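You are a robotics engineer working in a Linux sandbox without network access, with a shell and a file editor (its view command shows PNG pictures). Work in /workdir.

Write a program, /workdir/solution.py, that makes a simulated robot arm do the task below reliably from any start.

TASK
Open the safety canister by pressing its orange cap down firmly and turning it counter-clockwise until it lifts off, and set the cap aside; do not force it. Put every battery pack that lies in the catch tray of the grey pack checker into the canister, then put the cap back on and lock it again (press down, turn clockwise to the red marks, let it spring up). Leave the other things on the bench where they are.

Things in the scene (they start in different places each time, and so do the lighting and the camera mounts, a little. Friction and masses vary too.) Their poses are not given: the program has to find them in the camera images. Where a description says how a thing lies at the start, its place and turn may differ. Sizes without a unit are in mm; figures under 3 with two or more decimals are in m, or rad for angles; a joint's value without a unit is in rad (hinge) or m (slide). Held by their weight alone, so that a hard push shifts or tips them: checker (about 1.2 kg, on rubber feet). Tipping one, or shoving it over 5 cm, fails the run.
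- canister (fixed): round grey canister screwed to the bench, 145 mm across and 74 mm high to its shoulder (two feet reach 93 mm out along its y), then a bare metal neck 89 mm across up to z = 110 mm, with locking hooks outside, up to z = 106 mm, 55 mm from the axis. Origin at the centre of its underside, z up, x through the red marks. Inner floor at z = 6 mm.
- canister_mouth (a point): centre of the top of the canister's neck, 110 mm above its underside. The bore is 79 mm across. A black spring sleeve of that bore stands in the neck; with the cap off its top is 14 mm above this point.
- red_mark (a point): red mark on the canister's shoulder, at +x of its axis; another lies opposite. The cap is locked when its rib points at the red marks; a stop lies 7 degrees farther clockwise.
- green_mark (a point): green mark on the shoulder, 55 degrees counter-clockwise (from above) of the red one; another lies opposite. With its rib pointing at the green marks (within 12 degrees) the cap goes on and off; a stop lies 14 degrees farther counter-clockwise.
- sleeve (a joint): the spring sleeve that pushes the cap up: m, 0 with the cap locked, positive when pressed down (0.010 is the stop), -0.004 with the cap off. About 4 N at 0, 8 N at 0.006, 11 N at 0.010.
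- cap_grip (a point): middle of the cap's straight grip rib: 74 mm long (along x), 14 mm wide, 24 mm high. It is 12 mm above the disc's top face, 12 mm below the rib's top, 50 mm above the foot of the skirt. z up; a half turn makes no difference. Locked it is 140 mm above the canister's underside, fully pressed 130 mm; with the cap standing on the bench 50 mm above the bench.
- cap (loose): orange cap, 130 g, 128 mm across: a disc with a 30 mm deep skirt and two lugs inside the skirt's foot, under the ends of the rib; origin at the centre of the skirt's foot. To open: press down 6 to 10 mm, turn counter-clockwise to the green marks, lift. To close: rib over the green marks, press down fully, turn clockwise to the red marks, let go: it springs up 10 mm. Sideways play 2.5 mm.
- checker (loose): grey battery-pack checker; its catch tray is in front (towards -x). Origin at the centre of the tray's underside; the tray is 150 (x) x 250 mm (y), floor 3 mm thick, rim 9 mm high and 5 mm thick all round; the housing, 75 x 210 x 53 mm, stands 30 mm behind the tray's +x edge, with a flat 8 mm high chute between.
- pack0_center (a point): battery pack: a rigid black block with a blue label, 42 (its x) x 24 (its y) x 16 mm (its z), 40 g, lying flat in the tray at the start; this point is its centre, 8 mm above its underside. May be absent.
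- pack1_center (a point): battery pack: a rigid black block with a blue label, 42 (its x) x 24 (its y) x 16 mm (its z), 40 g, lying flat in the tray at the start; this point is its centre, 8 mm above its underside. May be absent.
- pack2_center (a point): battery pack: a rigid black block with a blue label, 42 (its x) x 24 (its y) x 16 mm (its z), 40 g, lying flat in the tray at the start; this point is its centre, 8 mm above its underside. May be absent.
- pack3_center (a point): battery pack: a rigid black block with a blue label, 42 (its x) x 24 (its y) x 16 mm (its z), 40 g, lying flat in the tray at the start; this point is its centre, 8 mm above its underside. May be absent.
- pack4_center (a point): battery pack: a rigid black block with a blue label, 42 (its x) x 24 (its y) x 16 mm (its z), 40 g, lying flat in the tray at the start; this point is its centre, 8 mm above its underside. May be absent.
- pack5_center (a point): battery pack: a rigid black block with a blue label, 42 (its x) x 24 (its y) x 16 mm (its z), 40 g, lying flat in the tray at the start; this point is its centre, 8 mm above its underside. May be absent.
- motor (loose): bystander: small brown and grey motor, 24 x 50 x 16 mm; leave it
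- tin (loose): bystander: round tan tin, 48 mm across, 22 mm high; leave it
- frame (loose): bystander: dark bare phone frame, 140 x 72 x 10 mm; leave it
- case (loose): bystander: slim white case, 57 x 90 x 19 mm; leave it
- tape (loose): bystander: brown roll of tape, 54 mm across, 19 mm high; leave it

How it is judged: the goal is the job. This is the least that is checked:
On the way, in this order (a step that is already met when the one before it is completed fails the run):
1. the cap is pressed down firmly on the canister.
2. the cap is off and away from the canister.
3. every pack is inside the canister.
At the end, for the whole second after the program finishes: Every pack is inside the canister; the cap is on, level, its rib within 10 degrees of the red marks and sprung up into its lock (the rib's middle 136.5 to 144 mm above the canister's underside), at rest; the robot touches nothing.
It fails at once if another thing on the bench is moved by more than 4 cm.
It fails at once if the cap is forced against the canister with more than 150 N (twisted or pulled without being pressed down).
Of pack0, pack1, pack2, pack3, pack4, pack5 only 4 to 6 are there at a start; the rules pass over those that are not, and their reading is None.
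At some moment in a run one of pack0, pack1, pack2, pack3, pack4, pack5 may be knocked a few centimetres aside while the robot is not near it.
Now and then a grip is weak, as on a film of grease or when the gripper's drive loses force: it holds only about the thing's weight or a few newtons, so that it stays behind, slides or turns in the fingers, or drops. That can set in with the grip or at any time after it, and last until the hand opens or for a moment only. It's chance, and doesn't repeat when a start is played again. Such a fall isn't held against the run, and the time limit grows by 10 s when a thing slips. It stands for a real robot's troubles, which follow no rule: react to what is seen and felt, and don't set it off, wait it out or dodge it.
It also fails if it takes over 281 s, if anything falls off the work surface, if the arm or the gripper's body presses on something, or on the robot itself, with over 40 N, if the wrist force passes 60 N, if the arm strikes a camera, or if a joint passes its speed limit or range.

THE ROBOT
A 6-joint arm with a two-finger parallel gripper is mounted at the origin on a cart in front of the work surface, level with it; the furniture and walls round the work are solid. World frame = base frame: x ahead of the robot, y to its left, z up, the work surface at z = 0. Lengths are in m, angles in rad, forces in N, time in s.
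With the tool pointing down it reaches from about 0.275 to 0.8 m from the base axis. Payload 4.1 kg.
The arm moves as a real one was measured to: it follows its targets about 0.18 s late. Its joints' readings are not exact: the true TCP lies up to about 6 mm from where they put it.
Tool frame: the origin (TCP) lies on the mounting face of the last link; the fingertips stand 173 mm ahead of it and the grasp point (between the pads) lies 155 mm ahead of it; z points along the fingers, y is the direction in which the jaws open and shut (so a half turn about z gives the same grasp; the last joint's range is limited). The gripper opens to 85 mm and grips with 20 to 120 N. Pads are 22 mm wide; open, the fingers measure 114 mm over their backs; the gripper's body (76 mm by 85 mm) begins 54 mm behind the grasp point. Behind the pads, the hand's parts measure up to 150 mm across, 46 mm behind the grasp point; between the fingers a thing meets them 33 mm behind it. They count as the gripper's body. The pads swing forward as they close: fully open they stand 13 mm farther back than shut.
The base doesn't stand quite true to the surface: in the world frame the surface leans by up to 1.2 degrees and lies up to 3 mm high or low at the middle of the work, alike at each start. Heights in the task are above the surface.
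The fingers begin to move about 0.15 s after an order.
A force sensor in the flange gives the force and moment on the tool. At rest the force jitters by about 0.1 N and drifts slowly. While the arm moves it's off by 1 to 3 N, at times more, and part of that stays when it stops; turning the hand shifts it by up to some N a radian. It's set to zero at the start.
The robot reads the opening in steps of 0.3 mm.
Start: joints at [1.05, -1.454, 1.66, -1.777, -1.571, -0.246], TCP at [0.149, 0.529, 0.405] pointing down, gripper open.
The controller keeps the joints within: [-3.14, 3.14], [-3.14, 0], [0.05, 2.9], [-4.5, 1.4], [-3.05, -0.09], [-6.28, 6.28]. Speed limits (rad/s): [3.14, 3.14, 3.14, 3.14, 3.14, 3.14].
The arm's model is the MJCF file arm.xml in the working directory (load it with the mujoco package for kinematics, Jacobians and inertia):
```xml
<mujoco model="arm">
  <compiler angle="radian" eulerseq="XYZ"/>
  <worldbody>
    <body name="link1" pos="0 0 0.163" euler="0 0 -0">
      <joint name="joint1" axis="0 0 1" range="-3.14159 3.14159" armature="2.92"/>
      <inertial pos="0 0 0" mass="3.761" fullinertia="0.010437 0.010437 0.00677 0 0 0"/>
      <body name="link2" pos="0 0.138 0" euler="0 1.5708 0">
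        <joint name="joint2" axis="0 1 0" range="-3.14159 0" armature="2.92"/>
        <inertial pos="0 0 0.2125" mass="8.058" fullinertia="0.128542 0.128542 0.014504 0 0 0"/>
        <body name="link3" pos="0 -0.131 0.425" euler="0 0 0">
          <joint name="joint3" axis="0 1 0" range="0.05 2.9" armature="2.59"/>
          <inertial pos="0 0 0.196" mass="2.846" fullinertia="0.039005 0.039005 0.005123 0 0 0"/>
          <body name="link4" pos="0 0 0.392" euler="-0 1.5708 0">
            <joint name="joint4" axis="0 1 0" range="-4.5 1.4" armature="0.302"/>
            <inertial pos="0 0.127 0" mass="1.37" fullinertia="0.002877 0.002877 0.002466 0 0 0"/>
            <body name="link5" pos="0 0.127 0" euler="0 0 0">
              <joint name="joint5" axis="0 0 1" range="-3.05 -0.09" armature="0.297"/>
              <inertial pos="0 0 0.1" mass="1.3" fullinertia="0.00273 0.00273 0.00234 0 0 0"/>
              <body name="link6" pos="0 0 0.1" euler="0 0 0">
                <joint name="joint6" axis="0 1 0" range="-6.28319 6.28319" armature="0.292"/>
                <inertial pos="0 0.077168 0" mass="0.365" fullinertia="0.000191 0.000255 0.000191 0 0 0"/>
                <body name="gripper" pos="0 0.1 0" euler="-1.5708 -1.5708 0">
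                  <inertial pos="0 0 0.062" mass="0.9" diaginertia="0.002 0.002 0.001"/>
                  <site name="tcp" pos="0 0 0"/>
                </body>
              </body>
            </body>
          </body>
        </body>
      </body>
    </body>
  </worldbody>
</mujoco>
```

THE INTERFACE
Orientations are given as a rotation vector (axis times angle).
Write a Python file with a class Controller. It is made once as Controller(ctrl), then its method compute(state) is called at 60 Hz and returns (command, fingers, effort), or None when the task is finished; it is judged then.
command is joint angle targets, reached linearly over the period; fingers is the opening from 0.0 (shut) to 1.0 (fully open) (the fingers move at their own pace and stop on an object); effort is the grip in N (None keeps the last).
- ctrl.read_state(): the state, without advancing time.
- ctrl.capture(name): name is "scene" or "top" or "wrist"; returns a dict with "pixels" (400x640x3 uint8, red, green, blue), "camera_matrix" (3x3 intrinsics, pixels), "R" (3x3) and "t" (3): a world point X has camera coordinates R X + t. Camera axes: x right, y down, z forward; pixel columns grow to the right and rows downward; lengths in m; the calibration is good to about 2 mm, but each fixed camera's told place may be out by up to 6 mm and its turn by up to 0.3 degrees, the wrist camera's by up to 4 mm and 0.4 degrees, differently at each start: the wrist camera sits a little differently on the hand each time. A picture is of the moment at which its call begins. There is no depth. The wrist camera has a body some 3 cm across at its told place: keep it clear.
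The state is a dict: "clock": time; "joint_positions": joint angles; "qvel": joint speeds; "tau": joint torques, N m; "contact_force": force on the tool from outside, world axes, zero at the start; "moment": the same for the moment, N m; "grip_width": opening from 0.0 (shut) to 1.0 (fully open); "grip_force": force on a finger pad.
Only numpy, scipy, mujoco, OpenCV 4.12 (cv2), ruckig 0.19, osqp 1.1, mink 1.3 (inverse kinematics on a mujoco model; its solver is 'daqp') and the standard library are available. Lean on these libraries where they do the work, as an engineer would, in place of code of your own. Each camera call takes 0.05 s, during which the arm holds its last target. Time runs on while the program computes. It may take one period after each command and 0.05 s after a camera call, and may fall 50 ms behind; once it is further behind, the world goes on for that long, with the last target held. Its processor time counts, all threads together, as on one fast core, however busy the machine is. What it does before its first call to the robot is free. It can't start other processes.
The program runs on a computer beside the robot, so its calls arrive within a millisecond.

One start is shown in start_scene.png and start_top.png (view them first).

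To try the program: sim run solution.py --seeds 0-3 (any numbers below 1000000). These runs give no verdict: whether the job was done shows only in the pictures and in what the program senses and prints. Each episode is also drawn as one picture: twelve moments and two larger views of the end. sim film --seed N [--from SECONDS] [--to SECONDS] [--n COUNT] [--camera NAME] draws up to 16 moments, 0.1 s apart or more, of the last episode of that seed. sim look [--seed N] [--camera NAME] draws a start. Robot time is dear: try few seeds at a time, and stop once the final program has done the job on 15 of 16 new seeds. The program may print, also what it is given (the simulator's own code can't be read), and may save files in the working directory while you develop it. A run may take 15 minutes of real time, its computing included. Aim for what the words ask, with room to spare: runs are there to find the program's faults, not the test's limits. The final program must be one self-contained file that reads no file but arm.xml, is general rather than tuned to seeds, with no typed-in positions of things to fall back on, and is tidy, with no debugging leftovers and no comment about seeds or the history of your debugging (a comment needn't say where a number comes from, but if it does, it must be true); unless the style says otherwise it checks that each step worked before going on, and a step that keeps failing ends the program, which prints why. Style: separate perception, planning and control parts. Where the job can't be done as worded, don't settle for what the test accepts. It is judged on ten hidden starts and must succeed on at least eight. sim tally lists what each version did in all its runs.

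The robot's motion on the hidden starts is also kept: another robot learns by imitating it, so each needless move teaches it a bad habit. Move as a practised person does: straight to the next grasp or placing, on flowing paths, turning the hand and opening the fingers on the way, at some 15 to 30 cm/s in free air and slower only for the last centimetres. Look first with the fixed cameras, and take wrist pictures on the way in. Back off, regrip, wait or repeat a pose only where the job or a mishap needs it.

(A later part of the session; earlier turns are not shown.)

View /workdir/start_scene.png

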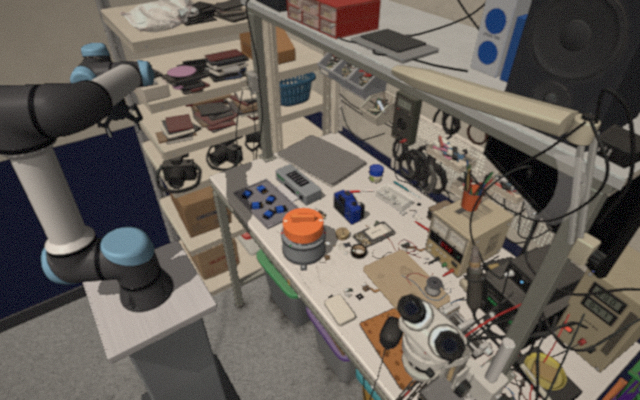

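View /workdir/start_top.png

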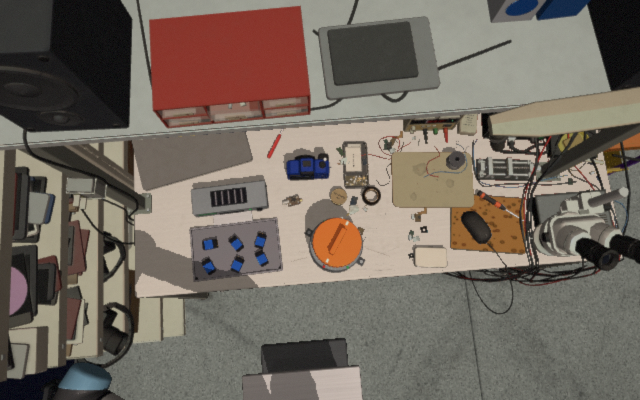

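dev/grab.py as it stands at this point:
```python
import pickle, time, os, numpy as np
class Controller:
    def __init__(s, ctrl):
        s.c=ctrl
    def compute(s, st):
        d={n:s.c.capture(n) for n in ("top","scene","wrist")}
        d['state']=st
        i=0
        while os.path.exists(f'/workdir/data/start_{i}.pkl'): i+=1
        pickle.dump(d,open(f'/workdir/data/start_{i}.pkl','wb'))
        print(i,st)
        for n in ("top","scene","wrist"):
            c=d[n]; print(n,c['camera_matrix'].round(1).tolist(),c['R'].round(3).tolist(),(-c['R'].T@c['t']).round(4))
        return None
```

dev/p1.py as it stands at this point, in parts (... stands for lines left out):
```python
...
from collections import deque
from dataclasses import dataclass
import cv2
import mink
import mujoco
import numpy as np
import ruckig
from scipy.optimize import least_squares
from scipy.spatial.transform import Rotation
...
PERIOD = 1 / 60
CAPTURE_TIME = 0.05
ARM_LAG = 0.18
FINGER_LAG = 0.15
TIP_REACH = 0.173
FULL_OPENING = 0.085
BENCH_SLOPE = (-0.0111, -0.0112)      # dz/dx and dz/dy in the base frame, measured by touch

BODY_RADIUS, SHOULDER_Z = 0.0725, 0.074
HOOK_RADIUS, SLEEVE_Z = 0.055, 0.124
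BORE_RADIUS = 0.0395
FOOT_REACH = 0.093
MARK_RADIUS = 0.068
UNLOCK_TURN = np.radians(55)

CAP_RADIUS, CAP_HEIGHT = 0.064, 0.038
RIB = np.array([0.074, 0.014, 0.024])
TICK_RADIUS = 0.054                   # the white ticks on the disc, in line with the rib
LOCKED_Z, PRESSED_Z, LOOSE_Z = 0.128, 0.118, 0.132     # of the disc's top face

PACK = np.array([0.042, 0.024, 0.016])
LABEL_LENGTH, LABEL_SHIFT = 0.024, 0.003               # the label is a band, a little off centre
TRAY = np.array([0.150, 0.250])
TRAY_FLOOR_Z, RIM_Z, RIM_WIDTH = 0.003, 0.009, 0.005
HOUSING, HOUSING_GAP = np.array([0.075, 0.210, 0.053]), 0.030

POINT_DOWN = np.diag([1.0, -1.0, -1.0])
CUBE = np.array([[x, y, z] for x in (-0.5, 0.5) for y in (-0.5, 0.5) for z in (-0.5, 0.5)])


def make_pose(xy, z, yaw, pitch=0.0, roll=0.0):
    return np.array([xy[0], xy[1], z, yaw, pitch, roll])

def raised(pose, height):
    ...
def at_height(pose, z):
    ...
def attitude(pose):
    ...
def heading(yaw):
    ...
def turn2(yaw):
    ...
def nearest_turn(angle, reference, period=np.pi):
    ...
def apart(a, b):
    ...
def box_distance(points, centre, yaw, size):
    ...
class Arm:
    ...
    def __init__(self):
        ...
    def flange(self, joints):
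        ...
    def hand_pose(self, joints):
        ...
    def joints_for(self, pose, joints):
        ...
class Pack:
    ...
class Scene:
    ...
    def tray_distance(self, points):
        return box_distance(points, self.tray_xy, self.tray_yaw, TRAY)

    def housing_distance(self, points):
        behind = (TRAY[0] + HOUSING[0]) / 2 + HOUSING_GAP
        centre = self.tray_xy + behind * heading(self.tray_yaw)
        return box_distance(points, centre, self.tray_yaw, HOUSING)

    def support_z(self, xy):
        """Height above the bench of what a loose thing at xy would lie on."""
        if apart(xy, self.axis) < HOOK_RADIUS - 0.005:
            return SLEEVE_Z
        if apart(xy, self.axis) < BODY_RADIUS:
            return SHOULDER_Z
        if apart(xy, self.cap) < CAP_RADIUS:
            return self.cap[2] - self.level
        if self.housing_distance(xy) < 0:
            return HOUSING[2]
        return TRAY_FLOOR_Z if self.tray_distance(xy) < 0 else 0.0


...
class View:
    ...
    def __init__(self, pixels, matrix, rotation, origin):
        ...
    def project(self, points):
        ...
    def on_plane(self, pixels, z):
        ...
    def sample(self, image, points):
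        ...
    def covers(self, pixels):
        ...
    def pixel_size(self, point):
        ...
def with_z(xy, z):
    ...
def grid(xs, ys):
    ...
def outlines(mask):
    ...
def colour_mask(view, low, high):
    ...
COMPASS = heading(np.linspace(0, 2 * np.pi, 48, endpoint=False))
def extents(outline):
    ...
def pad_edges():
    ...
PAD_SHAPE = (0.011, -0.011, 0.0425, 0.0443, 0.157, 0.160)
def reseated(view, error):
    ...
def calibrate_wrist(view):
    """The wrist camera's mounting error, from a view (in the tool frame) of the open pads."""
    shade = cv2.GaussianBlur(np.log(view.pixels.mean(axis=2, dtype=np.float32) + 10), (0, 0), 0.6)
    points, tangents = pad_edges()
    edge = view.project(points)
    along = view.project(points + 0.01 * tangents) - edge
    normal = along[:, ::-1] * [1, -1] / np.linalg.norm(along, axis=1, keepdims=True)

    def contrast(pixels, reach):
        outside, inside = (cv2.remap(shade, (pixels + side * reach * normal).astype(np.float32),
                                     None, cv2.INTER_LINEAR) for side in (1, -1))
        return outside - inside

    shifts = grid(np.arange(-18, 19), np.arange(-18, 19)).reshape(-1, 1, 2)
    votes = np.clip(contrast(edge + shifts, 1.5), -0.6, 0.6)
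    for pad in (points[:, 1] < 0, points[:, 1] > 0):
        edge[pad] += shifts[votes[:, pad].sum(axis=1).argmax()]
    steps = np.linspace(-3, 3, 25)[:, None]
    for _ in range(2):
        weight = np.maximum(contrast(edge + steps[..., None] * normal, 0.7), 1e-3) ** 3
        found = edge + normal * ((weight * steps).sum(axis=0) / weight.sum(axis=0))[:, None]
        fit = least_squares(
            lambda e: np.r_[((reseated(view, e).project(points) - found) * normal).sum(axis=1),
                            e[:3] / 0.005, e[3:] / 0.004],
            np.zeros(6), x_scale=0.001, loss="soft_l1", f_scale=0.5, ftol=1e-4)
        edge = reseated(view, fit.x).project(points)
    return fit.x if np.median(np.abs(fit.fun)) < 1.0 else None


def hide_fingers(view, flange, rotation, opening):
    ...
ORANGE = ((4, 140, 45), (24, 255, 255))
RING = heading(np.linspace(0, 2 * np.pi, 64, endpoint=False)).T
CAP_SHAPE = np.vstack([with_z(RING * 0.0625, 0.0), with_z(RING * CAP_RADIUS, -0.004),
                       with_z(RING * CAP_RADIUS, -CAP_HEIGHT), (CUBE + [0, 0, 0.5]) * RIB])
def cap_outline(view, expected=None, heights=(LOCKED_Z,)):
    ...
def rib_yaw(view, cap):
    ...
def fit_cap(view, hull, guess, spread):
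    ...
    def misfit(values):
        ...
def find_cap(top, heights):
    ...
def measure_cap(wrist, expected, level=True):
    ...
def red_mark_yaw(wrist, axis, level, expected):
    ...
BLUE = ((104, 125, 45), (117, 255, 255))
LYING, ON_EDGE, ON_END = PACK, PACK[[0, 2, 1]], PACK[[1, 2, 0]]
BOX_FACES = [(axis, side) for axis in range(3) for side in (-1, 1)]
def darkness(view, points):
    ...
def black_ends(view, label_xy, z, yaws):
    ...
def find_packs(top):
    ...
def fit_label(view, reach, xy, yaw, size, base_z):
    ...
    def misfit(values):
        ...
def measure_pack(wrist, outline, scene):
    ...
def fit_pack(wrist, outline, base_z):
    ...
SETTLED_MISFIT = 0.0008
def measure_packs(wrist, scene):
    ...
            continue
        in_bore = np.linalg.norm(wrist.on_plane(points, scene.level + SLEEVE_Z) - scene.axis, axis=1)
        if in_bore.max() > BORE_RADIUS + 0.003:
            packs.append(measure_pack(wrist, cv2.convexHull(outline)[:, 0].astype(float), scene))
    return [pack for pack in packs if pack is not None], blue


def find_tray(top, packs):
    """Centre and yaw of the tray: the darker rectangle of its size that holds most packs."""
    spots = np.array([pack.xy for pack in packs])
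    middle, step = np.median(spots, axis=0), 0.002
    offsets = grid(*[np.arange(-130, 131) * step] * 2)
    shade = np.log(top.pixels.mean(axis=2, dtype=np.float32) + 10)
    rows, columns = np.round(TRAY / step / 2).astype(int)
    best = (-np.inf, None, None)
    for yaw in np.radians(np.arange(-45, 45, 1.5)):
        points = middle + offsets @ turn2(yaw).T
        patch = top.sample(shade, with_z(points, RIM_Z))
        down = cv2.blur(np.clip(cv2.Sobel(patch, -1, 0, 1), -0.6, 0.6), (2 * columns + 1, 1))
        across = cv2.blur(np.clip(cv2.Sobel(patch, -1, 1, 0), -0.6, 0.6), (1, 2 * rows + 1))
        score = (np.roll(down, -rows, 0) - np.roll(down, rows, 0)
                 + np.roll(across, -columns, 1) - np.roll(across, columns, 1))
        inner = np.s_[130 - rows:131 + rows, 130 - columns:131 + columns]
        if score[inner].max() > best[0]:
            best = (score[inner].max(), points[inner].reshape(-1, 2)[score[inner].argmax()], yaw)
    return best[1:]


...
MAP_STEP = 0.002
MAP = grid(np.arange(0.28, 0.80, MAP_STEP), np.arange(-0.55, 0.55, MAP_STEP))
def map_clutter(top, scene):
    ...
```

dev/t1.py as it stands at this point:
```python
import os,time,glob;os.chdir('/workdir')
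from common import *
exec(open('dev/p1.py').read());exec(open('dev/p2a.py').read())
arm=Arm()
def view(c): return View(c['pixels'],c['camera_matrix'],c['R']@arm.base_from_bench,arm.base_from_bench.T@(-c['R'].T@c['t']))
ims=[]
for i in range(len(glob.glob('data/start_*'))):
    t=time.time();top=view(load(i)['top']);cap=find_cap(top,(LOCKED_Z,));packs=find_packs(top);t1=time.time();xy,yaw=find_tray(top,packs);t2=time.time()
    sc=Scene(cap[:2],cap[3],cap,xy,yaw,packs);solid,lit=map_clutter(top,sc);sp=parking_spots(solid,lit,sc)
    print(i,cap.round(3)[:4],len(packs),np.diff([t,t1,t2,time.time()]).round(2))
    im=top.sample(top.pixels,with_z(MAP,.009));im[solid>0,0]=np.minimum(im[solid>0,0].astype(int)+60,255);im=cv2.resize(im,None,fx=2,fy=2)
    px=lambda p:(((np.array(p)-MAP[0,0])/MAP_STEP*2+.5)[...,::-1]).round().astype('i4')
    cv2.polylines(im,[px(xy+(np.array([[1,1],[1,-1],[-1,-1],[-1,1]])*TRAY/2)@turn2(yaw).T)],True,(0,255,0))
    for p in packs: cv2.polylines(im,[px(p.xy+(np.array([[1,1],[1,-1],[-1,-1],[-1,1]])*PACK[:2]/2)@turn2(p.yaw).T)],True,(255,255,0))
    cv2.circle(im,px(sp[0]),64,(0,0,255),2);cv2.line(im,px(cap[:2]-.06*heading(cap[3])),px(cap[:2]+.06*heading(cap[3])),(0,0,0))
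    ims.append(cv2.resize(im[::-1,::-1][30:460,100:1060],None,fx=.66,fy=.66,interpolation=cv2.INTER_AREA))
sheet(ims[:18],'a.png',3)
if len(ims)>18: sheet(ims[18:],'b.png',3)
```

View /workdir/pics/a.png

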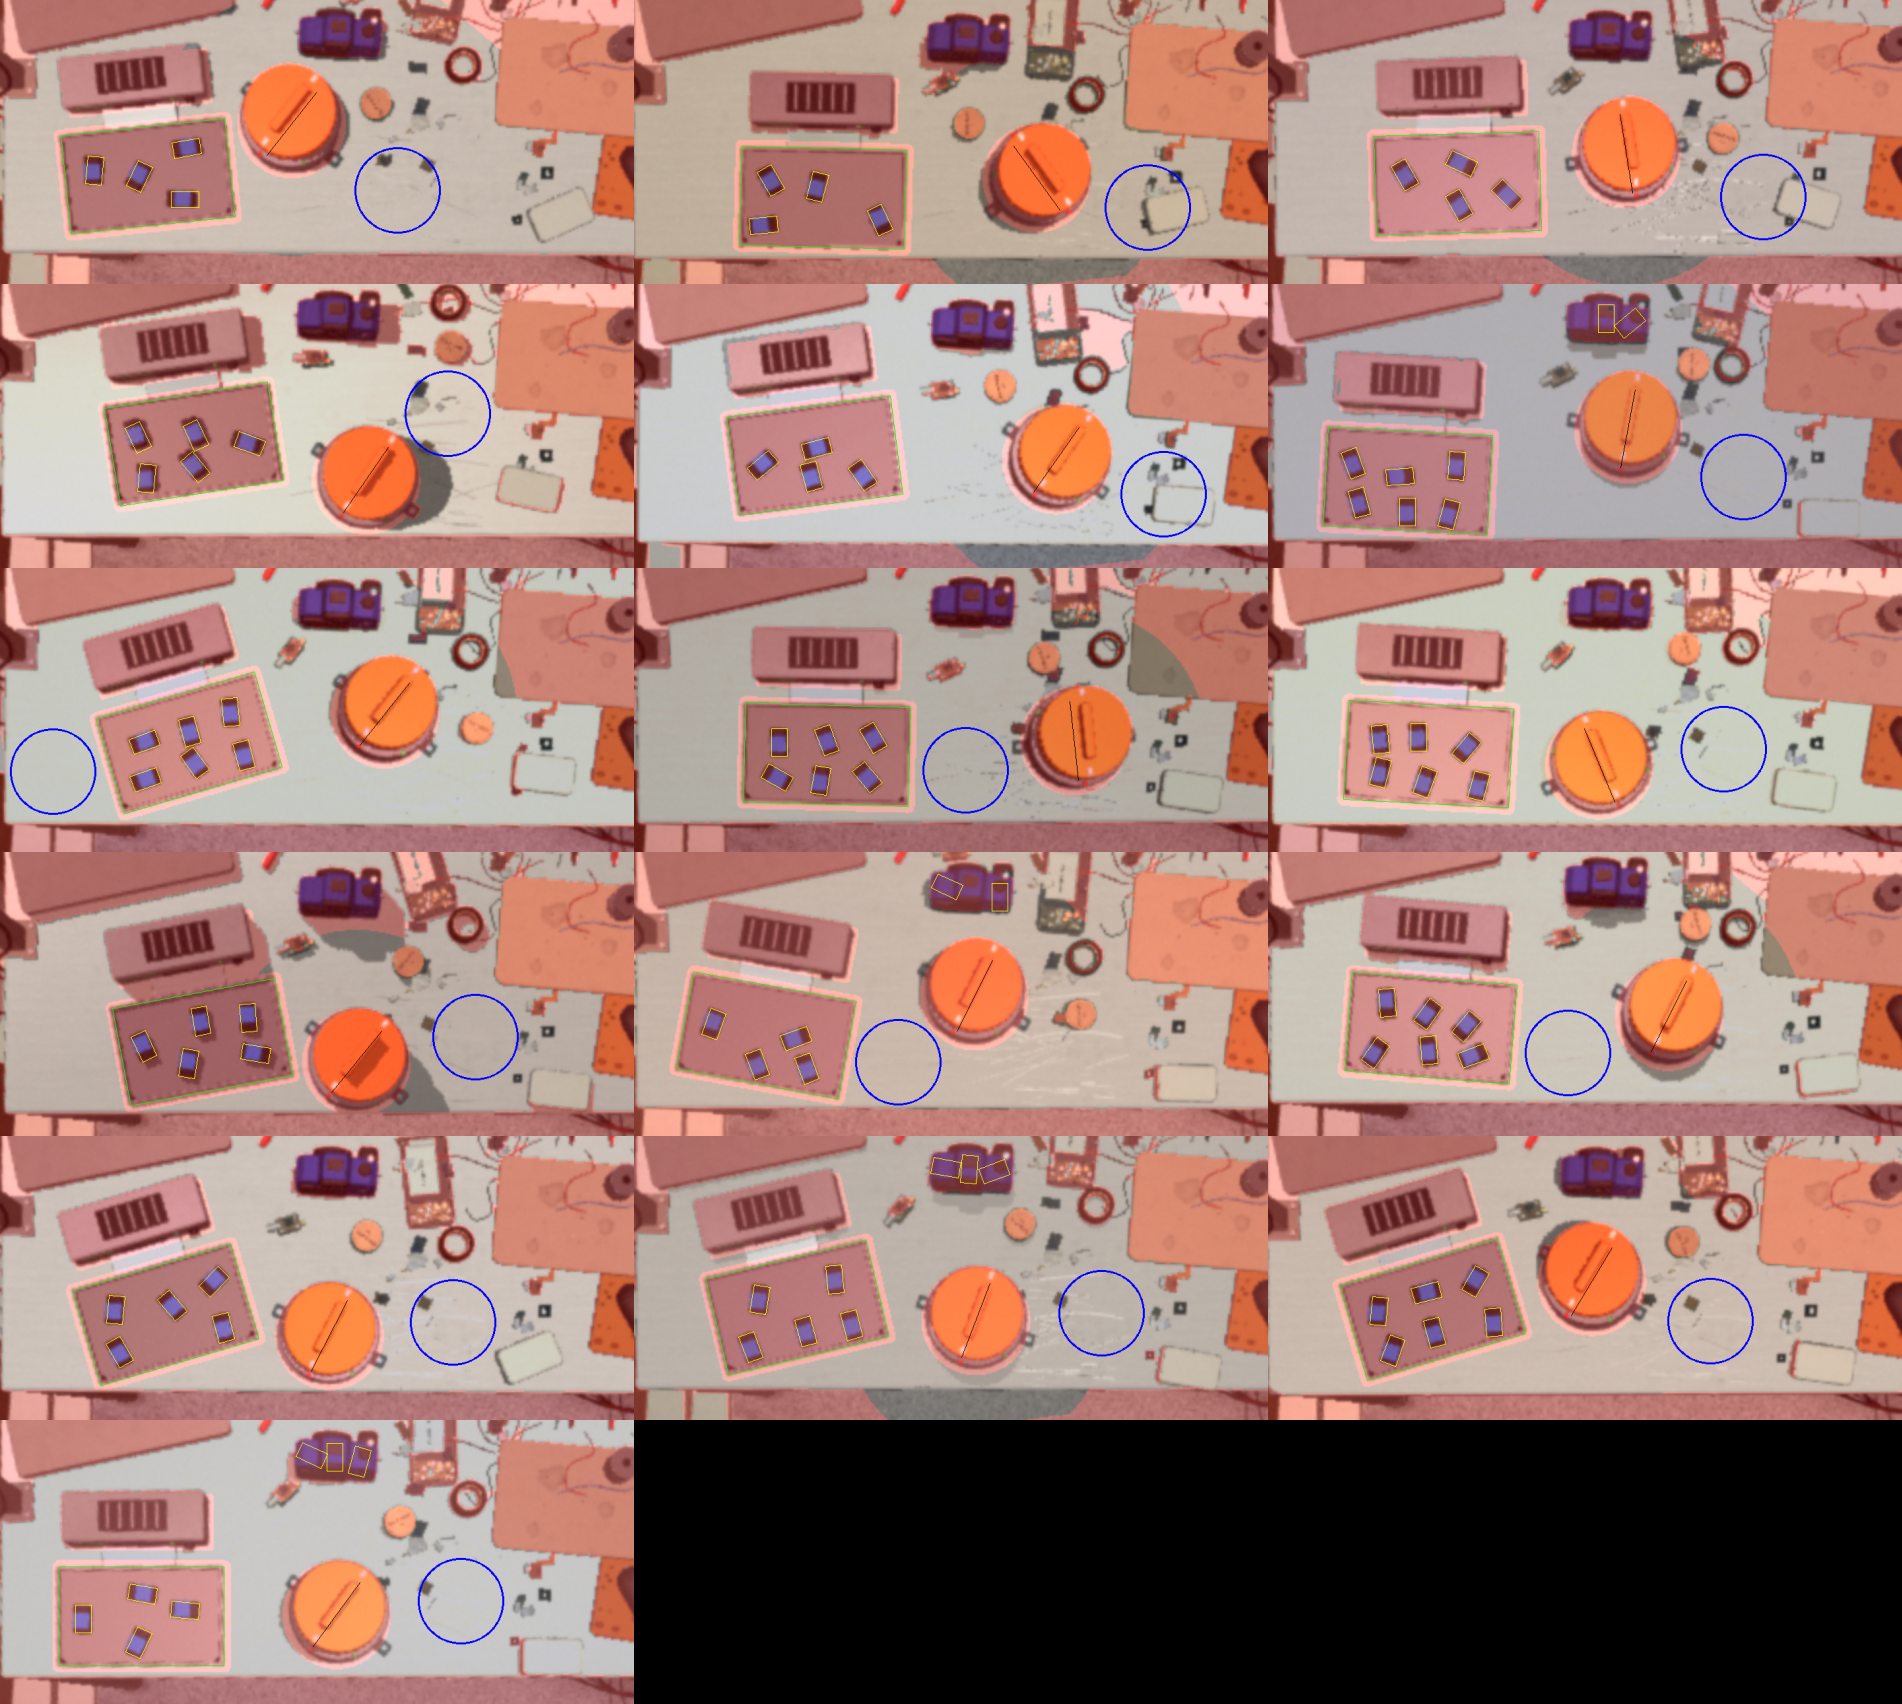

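```bash
cd /workdir/dev; python - <<'E'
s=open('p1.py').read()
s=s[:s.index("def find_tray")]+'''def best_rectangle(top, image, z, size, middle, span, yaws, step, rate):
    """The best (centre, yaw) for a rectangle within `span` of `middle`.

    rate(patch, rows, columns) scores each pixel of a level patch of the image as the centre of
    a rectangle that reaches so many rows and columns either way.
    """
    rows, columns = np.round(size[:2] / step / 2).astype(int)
    free = int(span / step)
    offsets = grid(np.arange(-free - rows, free + rows + 1) * step,
                   np.arange(-free - columns, free + columns + 1) * step).astype(np.float32)
    inner = np.s_[rows:-rows, columns:-columns]
    best = (-np.inf, None, None)
    for yaw in yaws:
        corners = np.float32([[0, 0], [0, 100], [100, 0], [100, 100]])
        flat = middle + (offsets[0, 0] + corners[:, ::-1] * step) @ turn2(yaw).T
        warp = cv2.getPerspectiveTransform(top.project(with_z(flat, z)).astype(np.float32), corners)
        score = rate(cv2.warpPerspective(image, warp, offsets.shape[1::-1]), rows, columns)[inner]
        if score.max() > best[0]:
            offset = offsets[inner][np.unravel_index(score.argmax(), score.shape)]
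            best = (score.max(), middle + turn2(yaw) @ offset, yaw)
    return best[1:]


def sides(down, across, rows, columns):
    """Means of `down` along a rectangle's two row sides and of `across` along the other two."""
    down, across = cv2.blur(down, (2 * columns + 1, 1)), cv2.blur(across, (1, 2 * rows + 1))
    return (np.roll(down, -rows, 0), np.roll(down, rows, 0),
            np.roll(across, -columns, 1), np.roll(across, columns, 1))


def log_shade(view):
    return np.log(view.pixels.mean(axis=2, dtype=np.float32) + 10)


def find_tray(top, packs):
    """Centre and yaw of the tray: a rectangle round the packs that is darker than the bench."""
    def rate(patch, rows, columns):
        slopes = (np.clip(cv2.Sobel(patch, -1, *d), -0.6, 0.6) for d in ((0, 1), (1, 0)))
        far, near, left, right = sides(*slopes, rows, columns)
        return far - near + left - right

    middle = np.median([pack.xy for pack in packs], axis=0)
    return best_rectangle(top, log_shade(top), RIM_Z, TRAY, middle, 0.11,
                          np.radians(np.arange(-45, 45, 1.5)), 0.002, rate)


def find_case(top, near):
    """Centre and yaw of the white case, which on the white bench shows only by its outline."""
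    shade = log_shade(top)
    lines = np.minimum(cv2.morphologyEx(shade, cv2.MORPH_BLACKHAT, np.ones((5, 5), np.uint8)), 0.2)
    bench = np.median(top.sample(shade, with_z(near + 0.13 * RING[None], 0.0)))
    marked = lines + 0.5 * np.maximum(bench - 0.25 - shade, 0)

    def rate(patch, rows, columns):
        line = cv2.dilate(patch[..., 0], np.ones((3, 3), np.uint8))
        inside = cv2.blur(patch[..., 1], (2 * columns - 5, 2 * rows - 5))
        edges = sides(line, line, rows, columns)
        return sum(edges) / 4 + np.minimum.reduce(edges) - 5 * inside

    return best_rectangle(top, cv2.merge([lines, marked]), CASE[2] / 2, CASE, near, 0.36,
                          np.radians(np.arange(0, 180, 7.5)), 0.003, rate)


# ---- free room on the bench

MAP_STEP = 0.002
MAP = grid(np.arange(0.28, 0.80, MAP_STEP), np.arange(-0.55, 0.55, MAP_STEP))


def square(size):
    return np.ones((size, size), np.uint8)


def map_bench(top, scene):
    """Masks over MAP: the bench top, the things on it, and whatever is not plain bench."""
    colour = np.log(top.sample(top.pixels, with_z(MAP, 0.005)).astype(np.float32) + 10)
    shade = colour.mean(axis=2)
    from_axis = np.linalg.norm(MAP - scene.axis, axis=2)
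    around = (from_axis > FOOT_REACH) & (from_axis < 0.25)
    lit = around & (shade > np.percentile(shade[around], 60))
    relative = cv2.GaussianBlur(colour - np.median(colour[lit], axis=0), (0, 0), 1.0)
    dim, tint = -relative.mean(axis=2), np.ptp(relative, axis=2)
    plain = ((dim < 0.25) & (tint < 0.16)).astype(np.uint8)

    bench = np.zeros_like(plain)
    patches = outlines(cv2.morphologyEx(plain, cv2.MORPH_OPEN, square(9)))
    patches = [p for p in patches if cv2.contourArea(p) * MAP_STEP ** 2 > 0.01]
    cv2.fillConvexPoly(bench, cv2.convexHull(np.vstack(patches)), 1)

    # The canister's shadow is grey and joins the canister; small specks are flat litter.
    marks = (1 - plain) & bench
    _, labels = cv2.connectedComponents(cv2.morphologyEx(marks, cv2.MORPH_OPEN, square(9)))
    joined = np.isin(labels, labels[(from_axis < 0.03) & (labels > 0)]).astype(np.uint8)
    shadow = (cv2.dilate(joined, square(5)) > 0) & (dim < 1.1) & (tint < 0.2) & (from_axis < 0.2)
    things = cv2.morphologyEx(marks & ~shadow, cv2.MORPH_CLOSE, square(3))
    _, labels, stats, _ = cv2.connectedComponentsWithStats(things)
    things = (stats[:, cv2.CC_STAT_AREA] * MAP_STEP ** 2 > 0.0006)[labels] & (labels > 0)
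    things |= box_distance(MAP, *find_case(top, scene.axis), CASE) < 0.003
    return bench > 0, things, plain == 0
'''
s=s.replace("POINT_DOWN =","CASE = np.array([0.057, 0.090, 0.019])\n\nPOINT_DOWN =",1).replace("0.030\n\nCASE","0.030\nCASE")
s=s.replace("FOOT_REACH = 0.093","FOOT_REACH, FOOT_WIDTH, FOOT_Z = 0.093, 0.020, 0.008")
s=s.replace('''    def support_z''','''    def feet_distance(self, points):
        return box_distance(points, self.axis, self.red_yaw, np.array([FOOT_WIDTH, 2 * FOOT_REACH]))

    def support_z''')
s=s.replace("shade = cv2.GaussianBlur(np.log(view.pixels.mean(axis=2, dtype=np.float32) + 10), (0, 0), 0.6)","shade = cv2.GaussianBlur(log_shade(view), (0, 0), 0.6)")
open('p1.py','w').write(s)
open('p2a.py','w').write('''def parking_spots(bench, things, marks, scene):
    """Places for the cap, best first: clear of things, near the canister, off the packs' way."""
    def distance_to(mask):
        free = np.pad(~mask, 1).astype(np.uint8)
        return cv2.distanceTransform(free, cv2.DIST_L2, 5)[1:-1, 1:-1] * MAP_STEP

    from_axis = np.linalg.norm(MAP - scene.axis, axis=2)
    room = np.minimum.reduce(
        [distance_to(things), distance_to(~bench) + 0.010, from_axis - BODY_RADIUS,
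         scene.feet_distance(MAP), scene.tray_distance(MAP), scene.housing_distance(MAP)]
        + [np.linalg.norm(MAP - pack.xy, axis=2) - 0.040 for pack in scene.packs]) - CAP_RADIUS
    way = scene.tray_xy - scene.axis
    along = np.clip((MAP - scene.axis) @ way / (way @ way), 0, 1)
    off_way = np.linalg.norm(MAP - scene.axis - along[..., None] * way, axis=2)
    width = int(2 * CAP_RADIUS / MAP_STEP)
    score = (2 * np.minimum(room, 0.006) + 0.6 * np.minimum(room, 0.022)
             - 0.03 * cv2.blur(marks.astype(np.float32), (width, width))
             - 0.06 * np.abs(from_axis - 0.19) - 0.3 * np.maximum(0.165 - from_axis, 0)
             + 0.04 * np.minimum(off_way, 0.09))
    spots = []
    while len(spots) < 3:
        best = np.unravel_index(score.argmax(), score.shape)
        spots.append(MAP[best])
        print(round(room[best]*1000),round(from_axis[best]*1000),end=' | ')
        score[np.linalg.norm(MAP - MAP[best], axis=2) < 0.04] = -np.inf
    return spots
''')
t=open('t1.py').read()
t=t.replace("solid,lit=map_clutter(top,sc);sp=parking_spots(solid,lit,sc)","packs=sc.packs=[p for p in packs if sc.tray_distance(p.xy)<0];b,th,mk=map_bench(top,sc);solid=th|~b;sp=parking_spots(b,th,mk,sc)")
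open('t1.py','w').write(t)
E
cd ..; sim run dev/grab.py --seeds 16-35 | grep -c ran; cd data; i=16; for f in $(ls start_*.pkl | sort -t_ -k2 -n | tail -n +17); do echo -n "$f "; done; cd ../dev; python t1.py
```

View /workdir/pics/a.png

View /workdir/pics/b.png

```text
20
start_16.pkl start_17.pkl start_18.pkl start_19.pkl start_20.pkl start_21.pkl start_22.pkl start_23.pkl start_24.pkl start_25.pkl start_26.pkl start_27.pkl start_28.pkl start_29.pkl start_30.pkl start_31.pkl start_32.pkl start_33.pkl start_34.pkl start_35.pkl 22 190 | 23 192 | 23 228 | 0 [ 0.581  0.007  0.128 -0.665] 4 [0.03 0.09 0.21]
22 535 | 17 532 | 11 526 | 1 [ 0.499 -0.161  0.128  0.623] 4 [0.02 0.07 0.19]
14 165 | 22 470 | 12 463 | 2 [ 0.536 -0.094  0.128  0.161] 4 [0.01 0.06 0.18]
8 161 | 22 470 | 22 477 | 3 [ 0.472 -0.106  0.128 -0.599] 5 [0.01 0.05 0.19]
17 158 | 19 157 | 14 569 | 4 [ 0.502 -0.191  0.128 -0.612] 4 [0.02 0.06 0.19]
27 190 | 19 168 | 14 172 | 5 [ 0.549 -0.097  0.128 -0.182] 6 [0.02 0.06 0.18]
4 165 | 22 514 | 20 516 | 6 [ 0.547 -0.134  0.128 -0.675] 6 [0.01 0.06 0.18]
19 176 | 14 171 | 22 588 | 7 [ 0.507 -0.218  0.128  0.102] 6 [0.01 0.05 0.18]
23 190 | 22 179 | 6 144 | 8 [ 0.47  -0.053  0.128  0.392] 6 [0.02 0.09 0.25]
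22 187 | 22 181 | 16 163 | 9 [ 0.451 -0.091  0.128 -0.681] 5 [0.02 0.08 0.25]
16 154 | 6 160 | 4 213 | 10 [ 0.551 -0.067  0.128 -0.468] 4 [0.02 0.07 0.21]
22 163 | 17 156 | 7 164 | 11 [ 0.52  -0.159  0.128 -0.472] 6 [0.02 0.06 0.21]
22 177 | 16 169 | 8 218 | 12 [ 0.466 -0.05   0.128 -0.472] 5 [0.02 0.09 0.22]
23 191 | 22 172 | 13 169 | 13 [ 0.489 -0.069  0.128 -0.367] 5 [0.02 0.07 0.24]
22 189 | 26 190 | 22 225 | 14 [ 0.548 -0.042  0.128 -0.542] 6 [0.02 0.07 0.22]
30 190 | 22 182 | 17 158 | 15 [ 0.474 -0.061  0.128 -0.633] 4 [0.02 0.06 0.2 ]
22 189 | 22 190 | 13 165 | 16 [ 0.501 -0.079  0.128 -0.18 ] 6 [0.02 0.09 0.23]
22 190 | 22 208 | 19 166 | 17 [ 0.53  -0.034  0.128 -0.707] 4 [0.02 0.08 0.2 ]
20 173 | 19 157 | 8 165 | 18 [ 0.497 -0.076  0.128  0.451] 4 [0.01 0.06 0.23]
22 190 | 24 190 | 32 215 | 19 [ 0.551 -0.069  0.128 -0.191] 6 [0.02 0.08 0.24]
22 189 | 23 190 | 39 220 | 20 [ 0.534 -0.015  0.128 -0.599] 5 [0.02 0.08 0.22]
33 190 | 22 188 | 22 195 | 21 [ 0.501 -0.016  0.128  0.031] 4 [0.02 0.08 0.21]
23 190 | 28 189 | 14 224 | 22 [ 0.518 -0.051  0.128  0.23 ] 6 [0.02 0.07 0.22]
10 166 | 12 159 | 2 159 | 23 [ 0.513 -0.179  0.128 -0.009] 4 [0.02 0.07 0.21]
22 523 | 21 528 | 11 521 | 24 [ 0.52  -0.142  0.128  0.182] 5 [0.02 0.07 0.22]
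14 169 | 16 156 | 4 208 | 25 [ 0.485 -0.087  0.128  0.322] 4 [0.02 0.07 0.21]
22 521 | 22 523 | 16 523 | 26 [ 0.487 -0.145  0.128  0.276] 4 [0.02 0.07 0.21]
28 190 | 27 191 | 19 227 | 27 [ 0.523 -0.049  0.128 -0.263] 6 [0.02 0.07 0.22]
22 176 | 19 164 | 14 162 | 28 [ 0.452 -0.088  0.128 -0.33 ] 4 [0.02 0.07 0.21]
20 179 | 14 171 | 22 591 | 29 [ 0.51  -0.213  0.128  0.123] 5 [0.02 0.07 0.22]
22 190 | 24 190 | 26 222 | 30 [ 0.517 -0.018  0.128 -0.623] 5 [0.02 0.07 0.22]
22 182 | 12 169 | 18 155 | 31 [ 0.572 -0.116  0.128  0.167] 4 [0.02 0.07 0.21]
23 187 | 13 170 | 8 181 | 32 [ 0.461 -0.074  0.128 -0.24 ] 5 [0.02 0.07 0.22]
21 162 | 10 149 | 22 465 | 33 [ 0.464 -0.105  0.128 -0.636] 5 [0.01 0.07 0.22]
28 190 | 21 175 | 17 176 | 34 [ 0.447 -0.066  0.128  0.238] 5 [0.01 0.07 0.22]
22 534 | 22 537 | 22 562 | 35 [ 0.494 -0.179  0.128  0.434] 5 [0.02 0.07 0.22]
```

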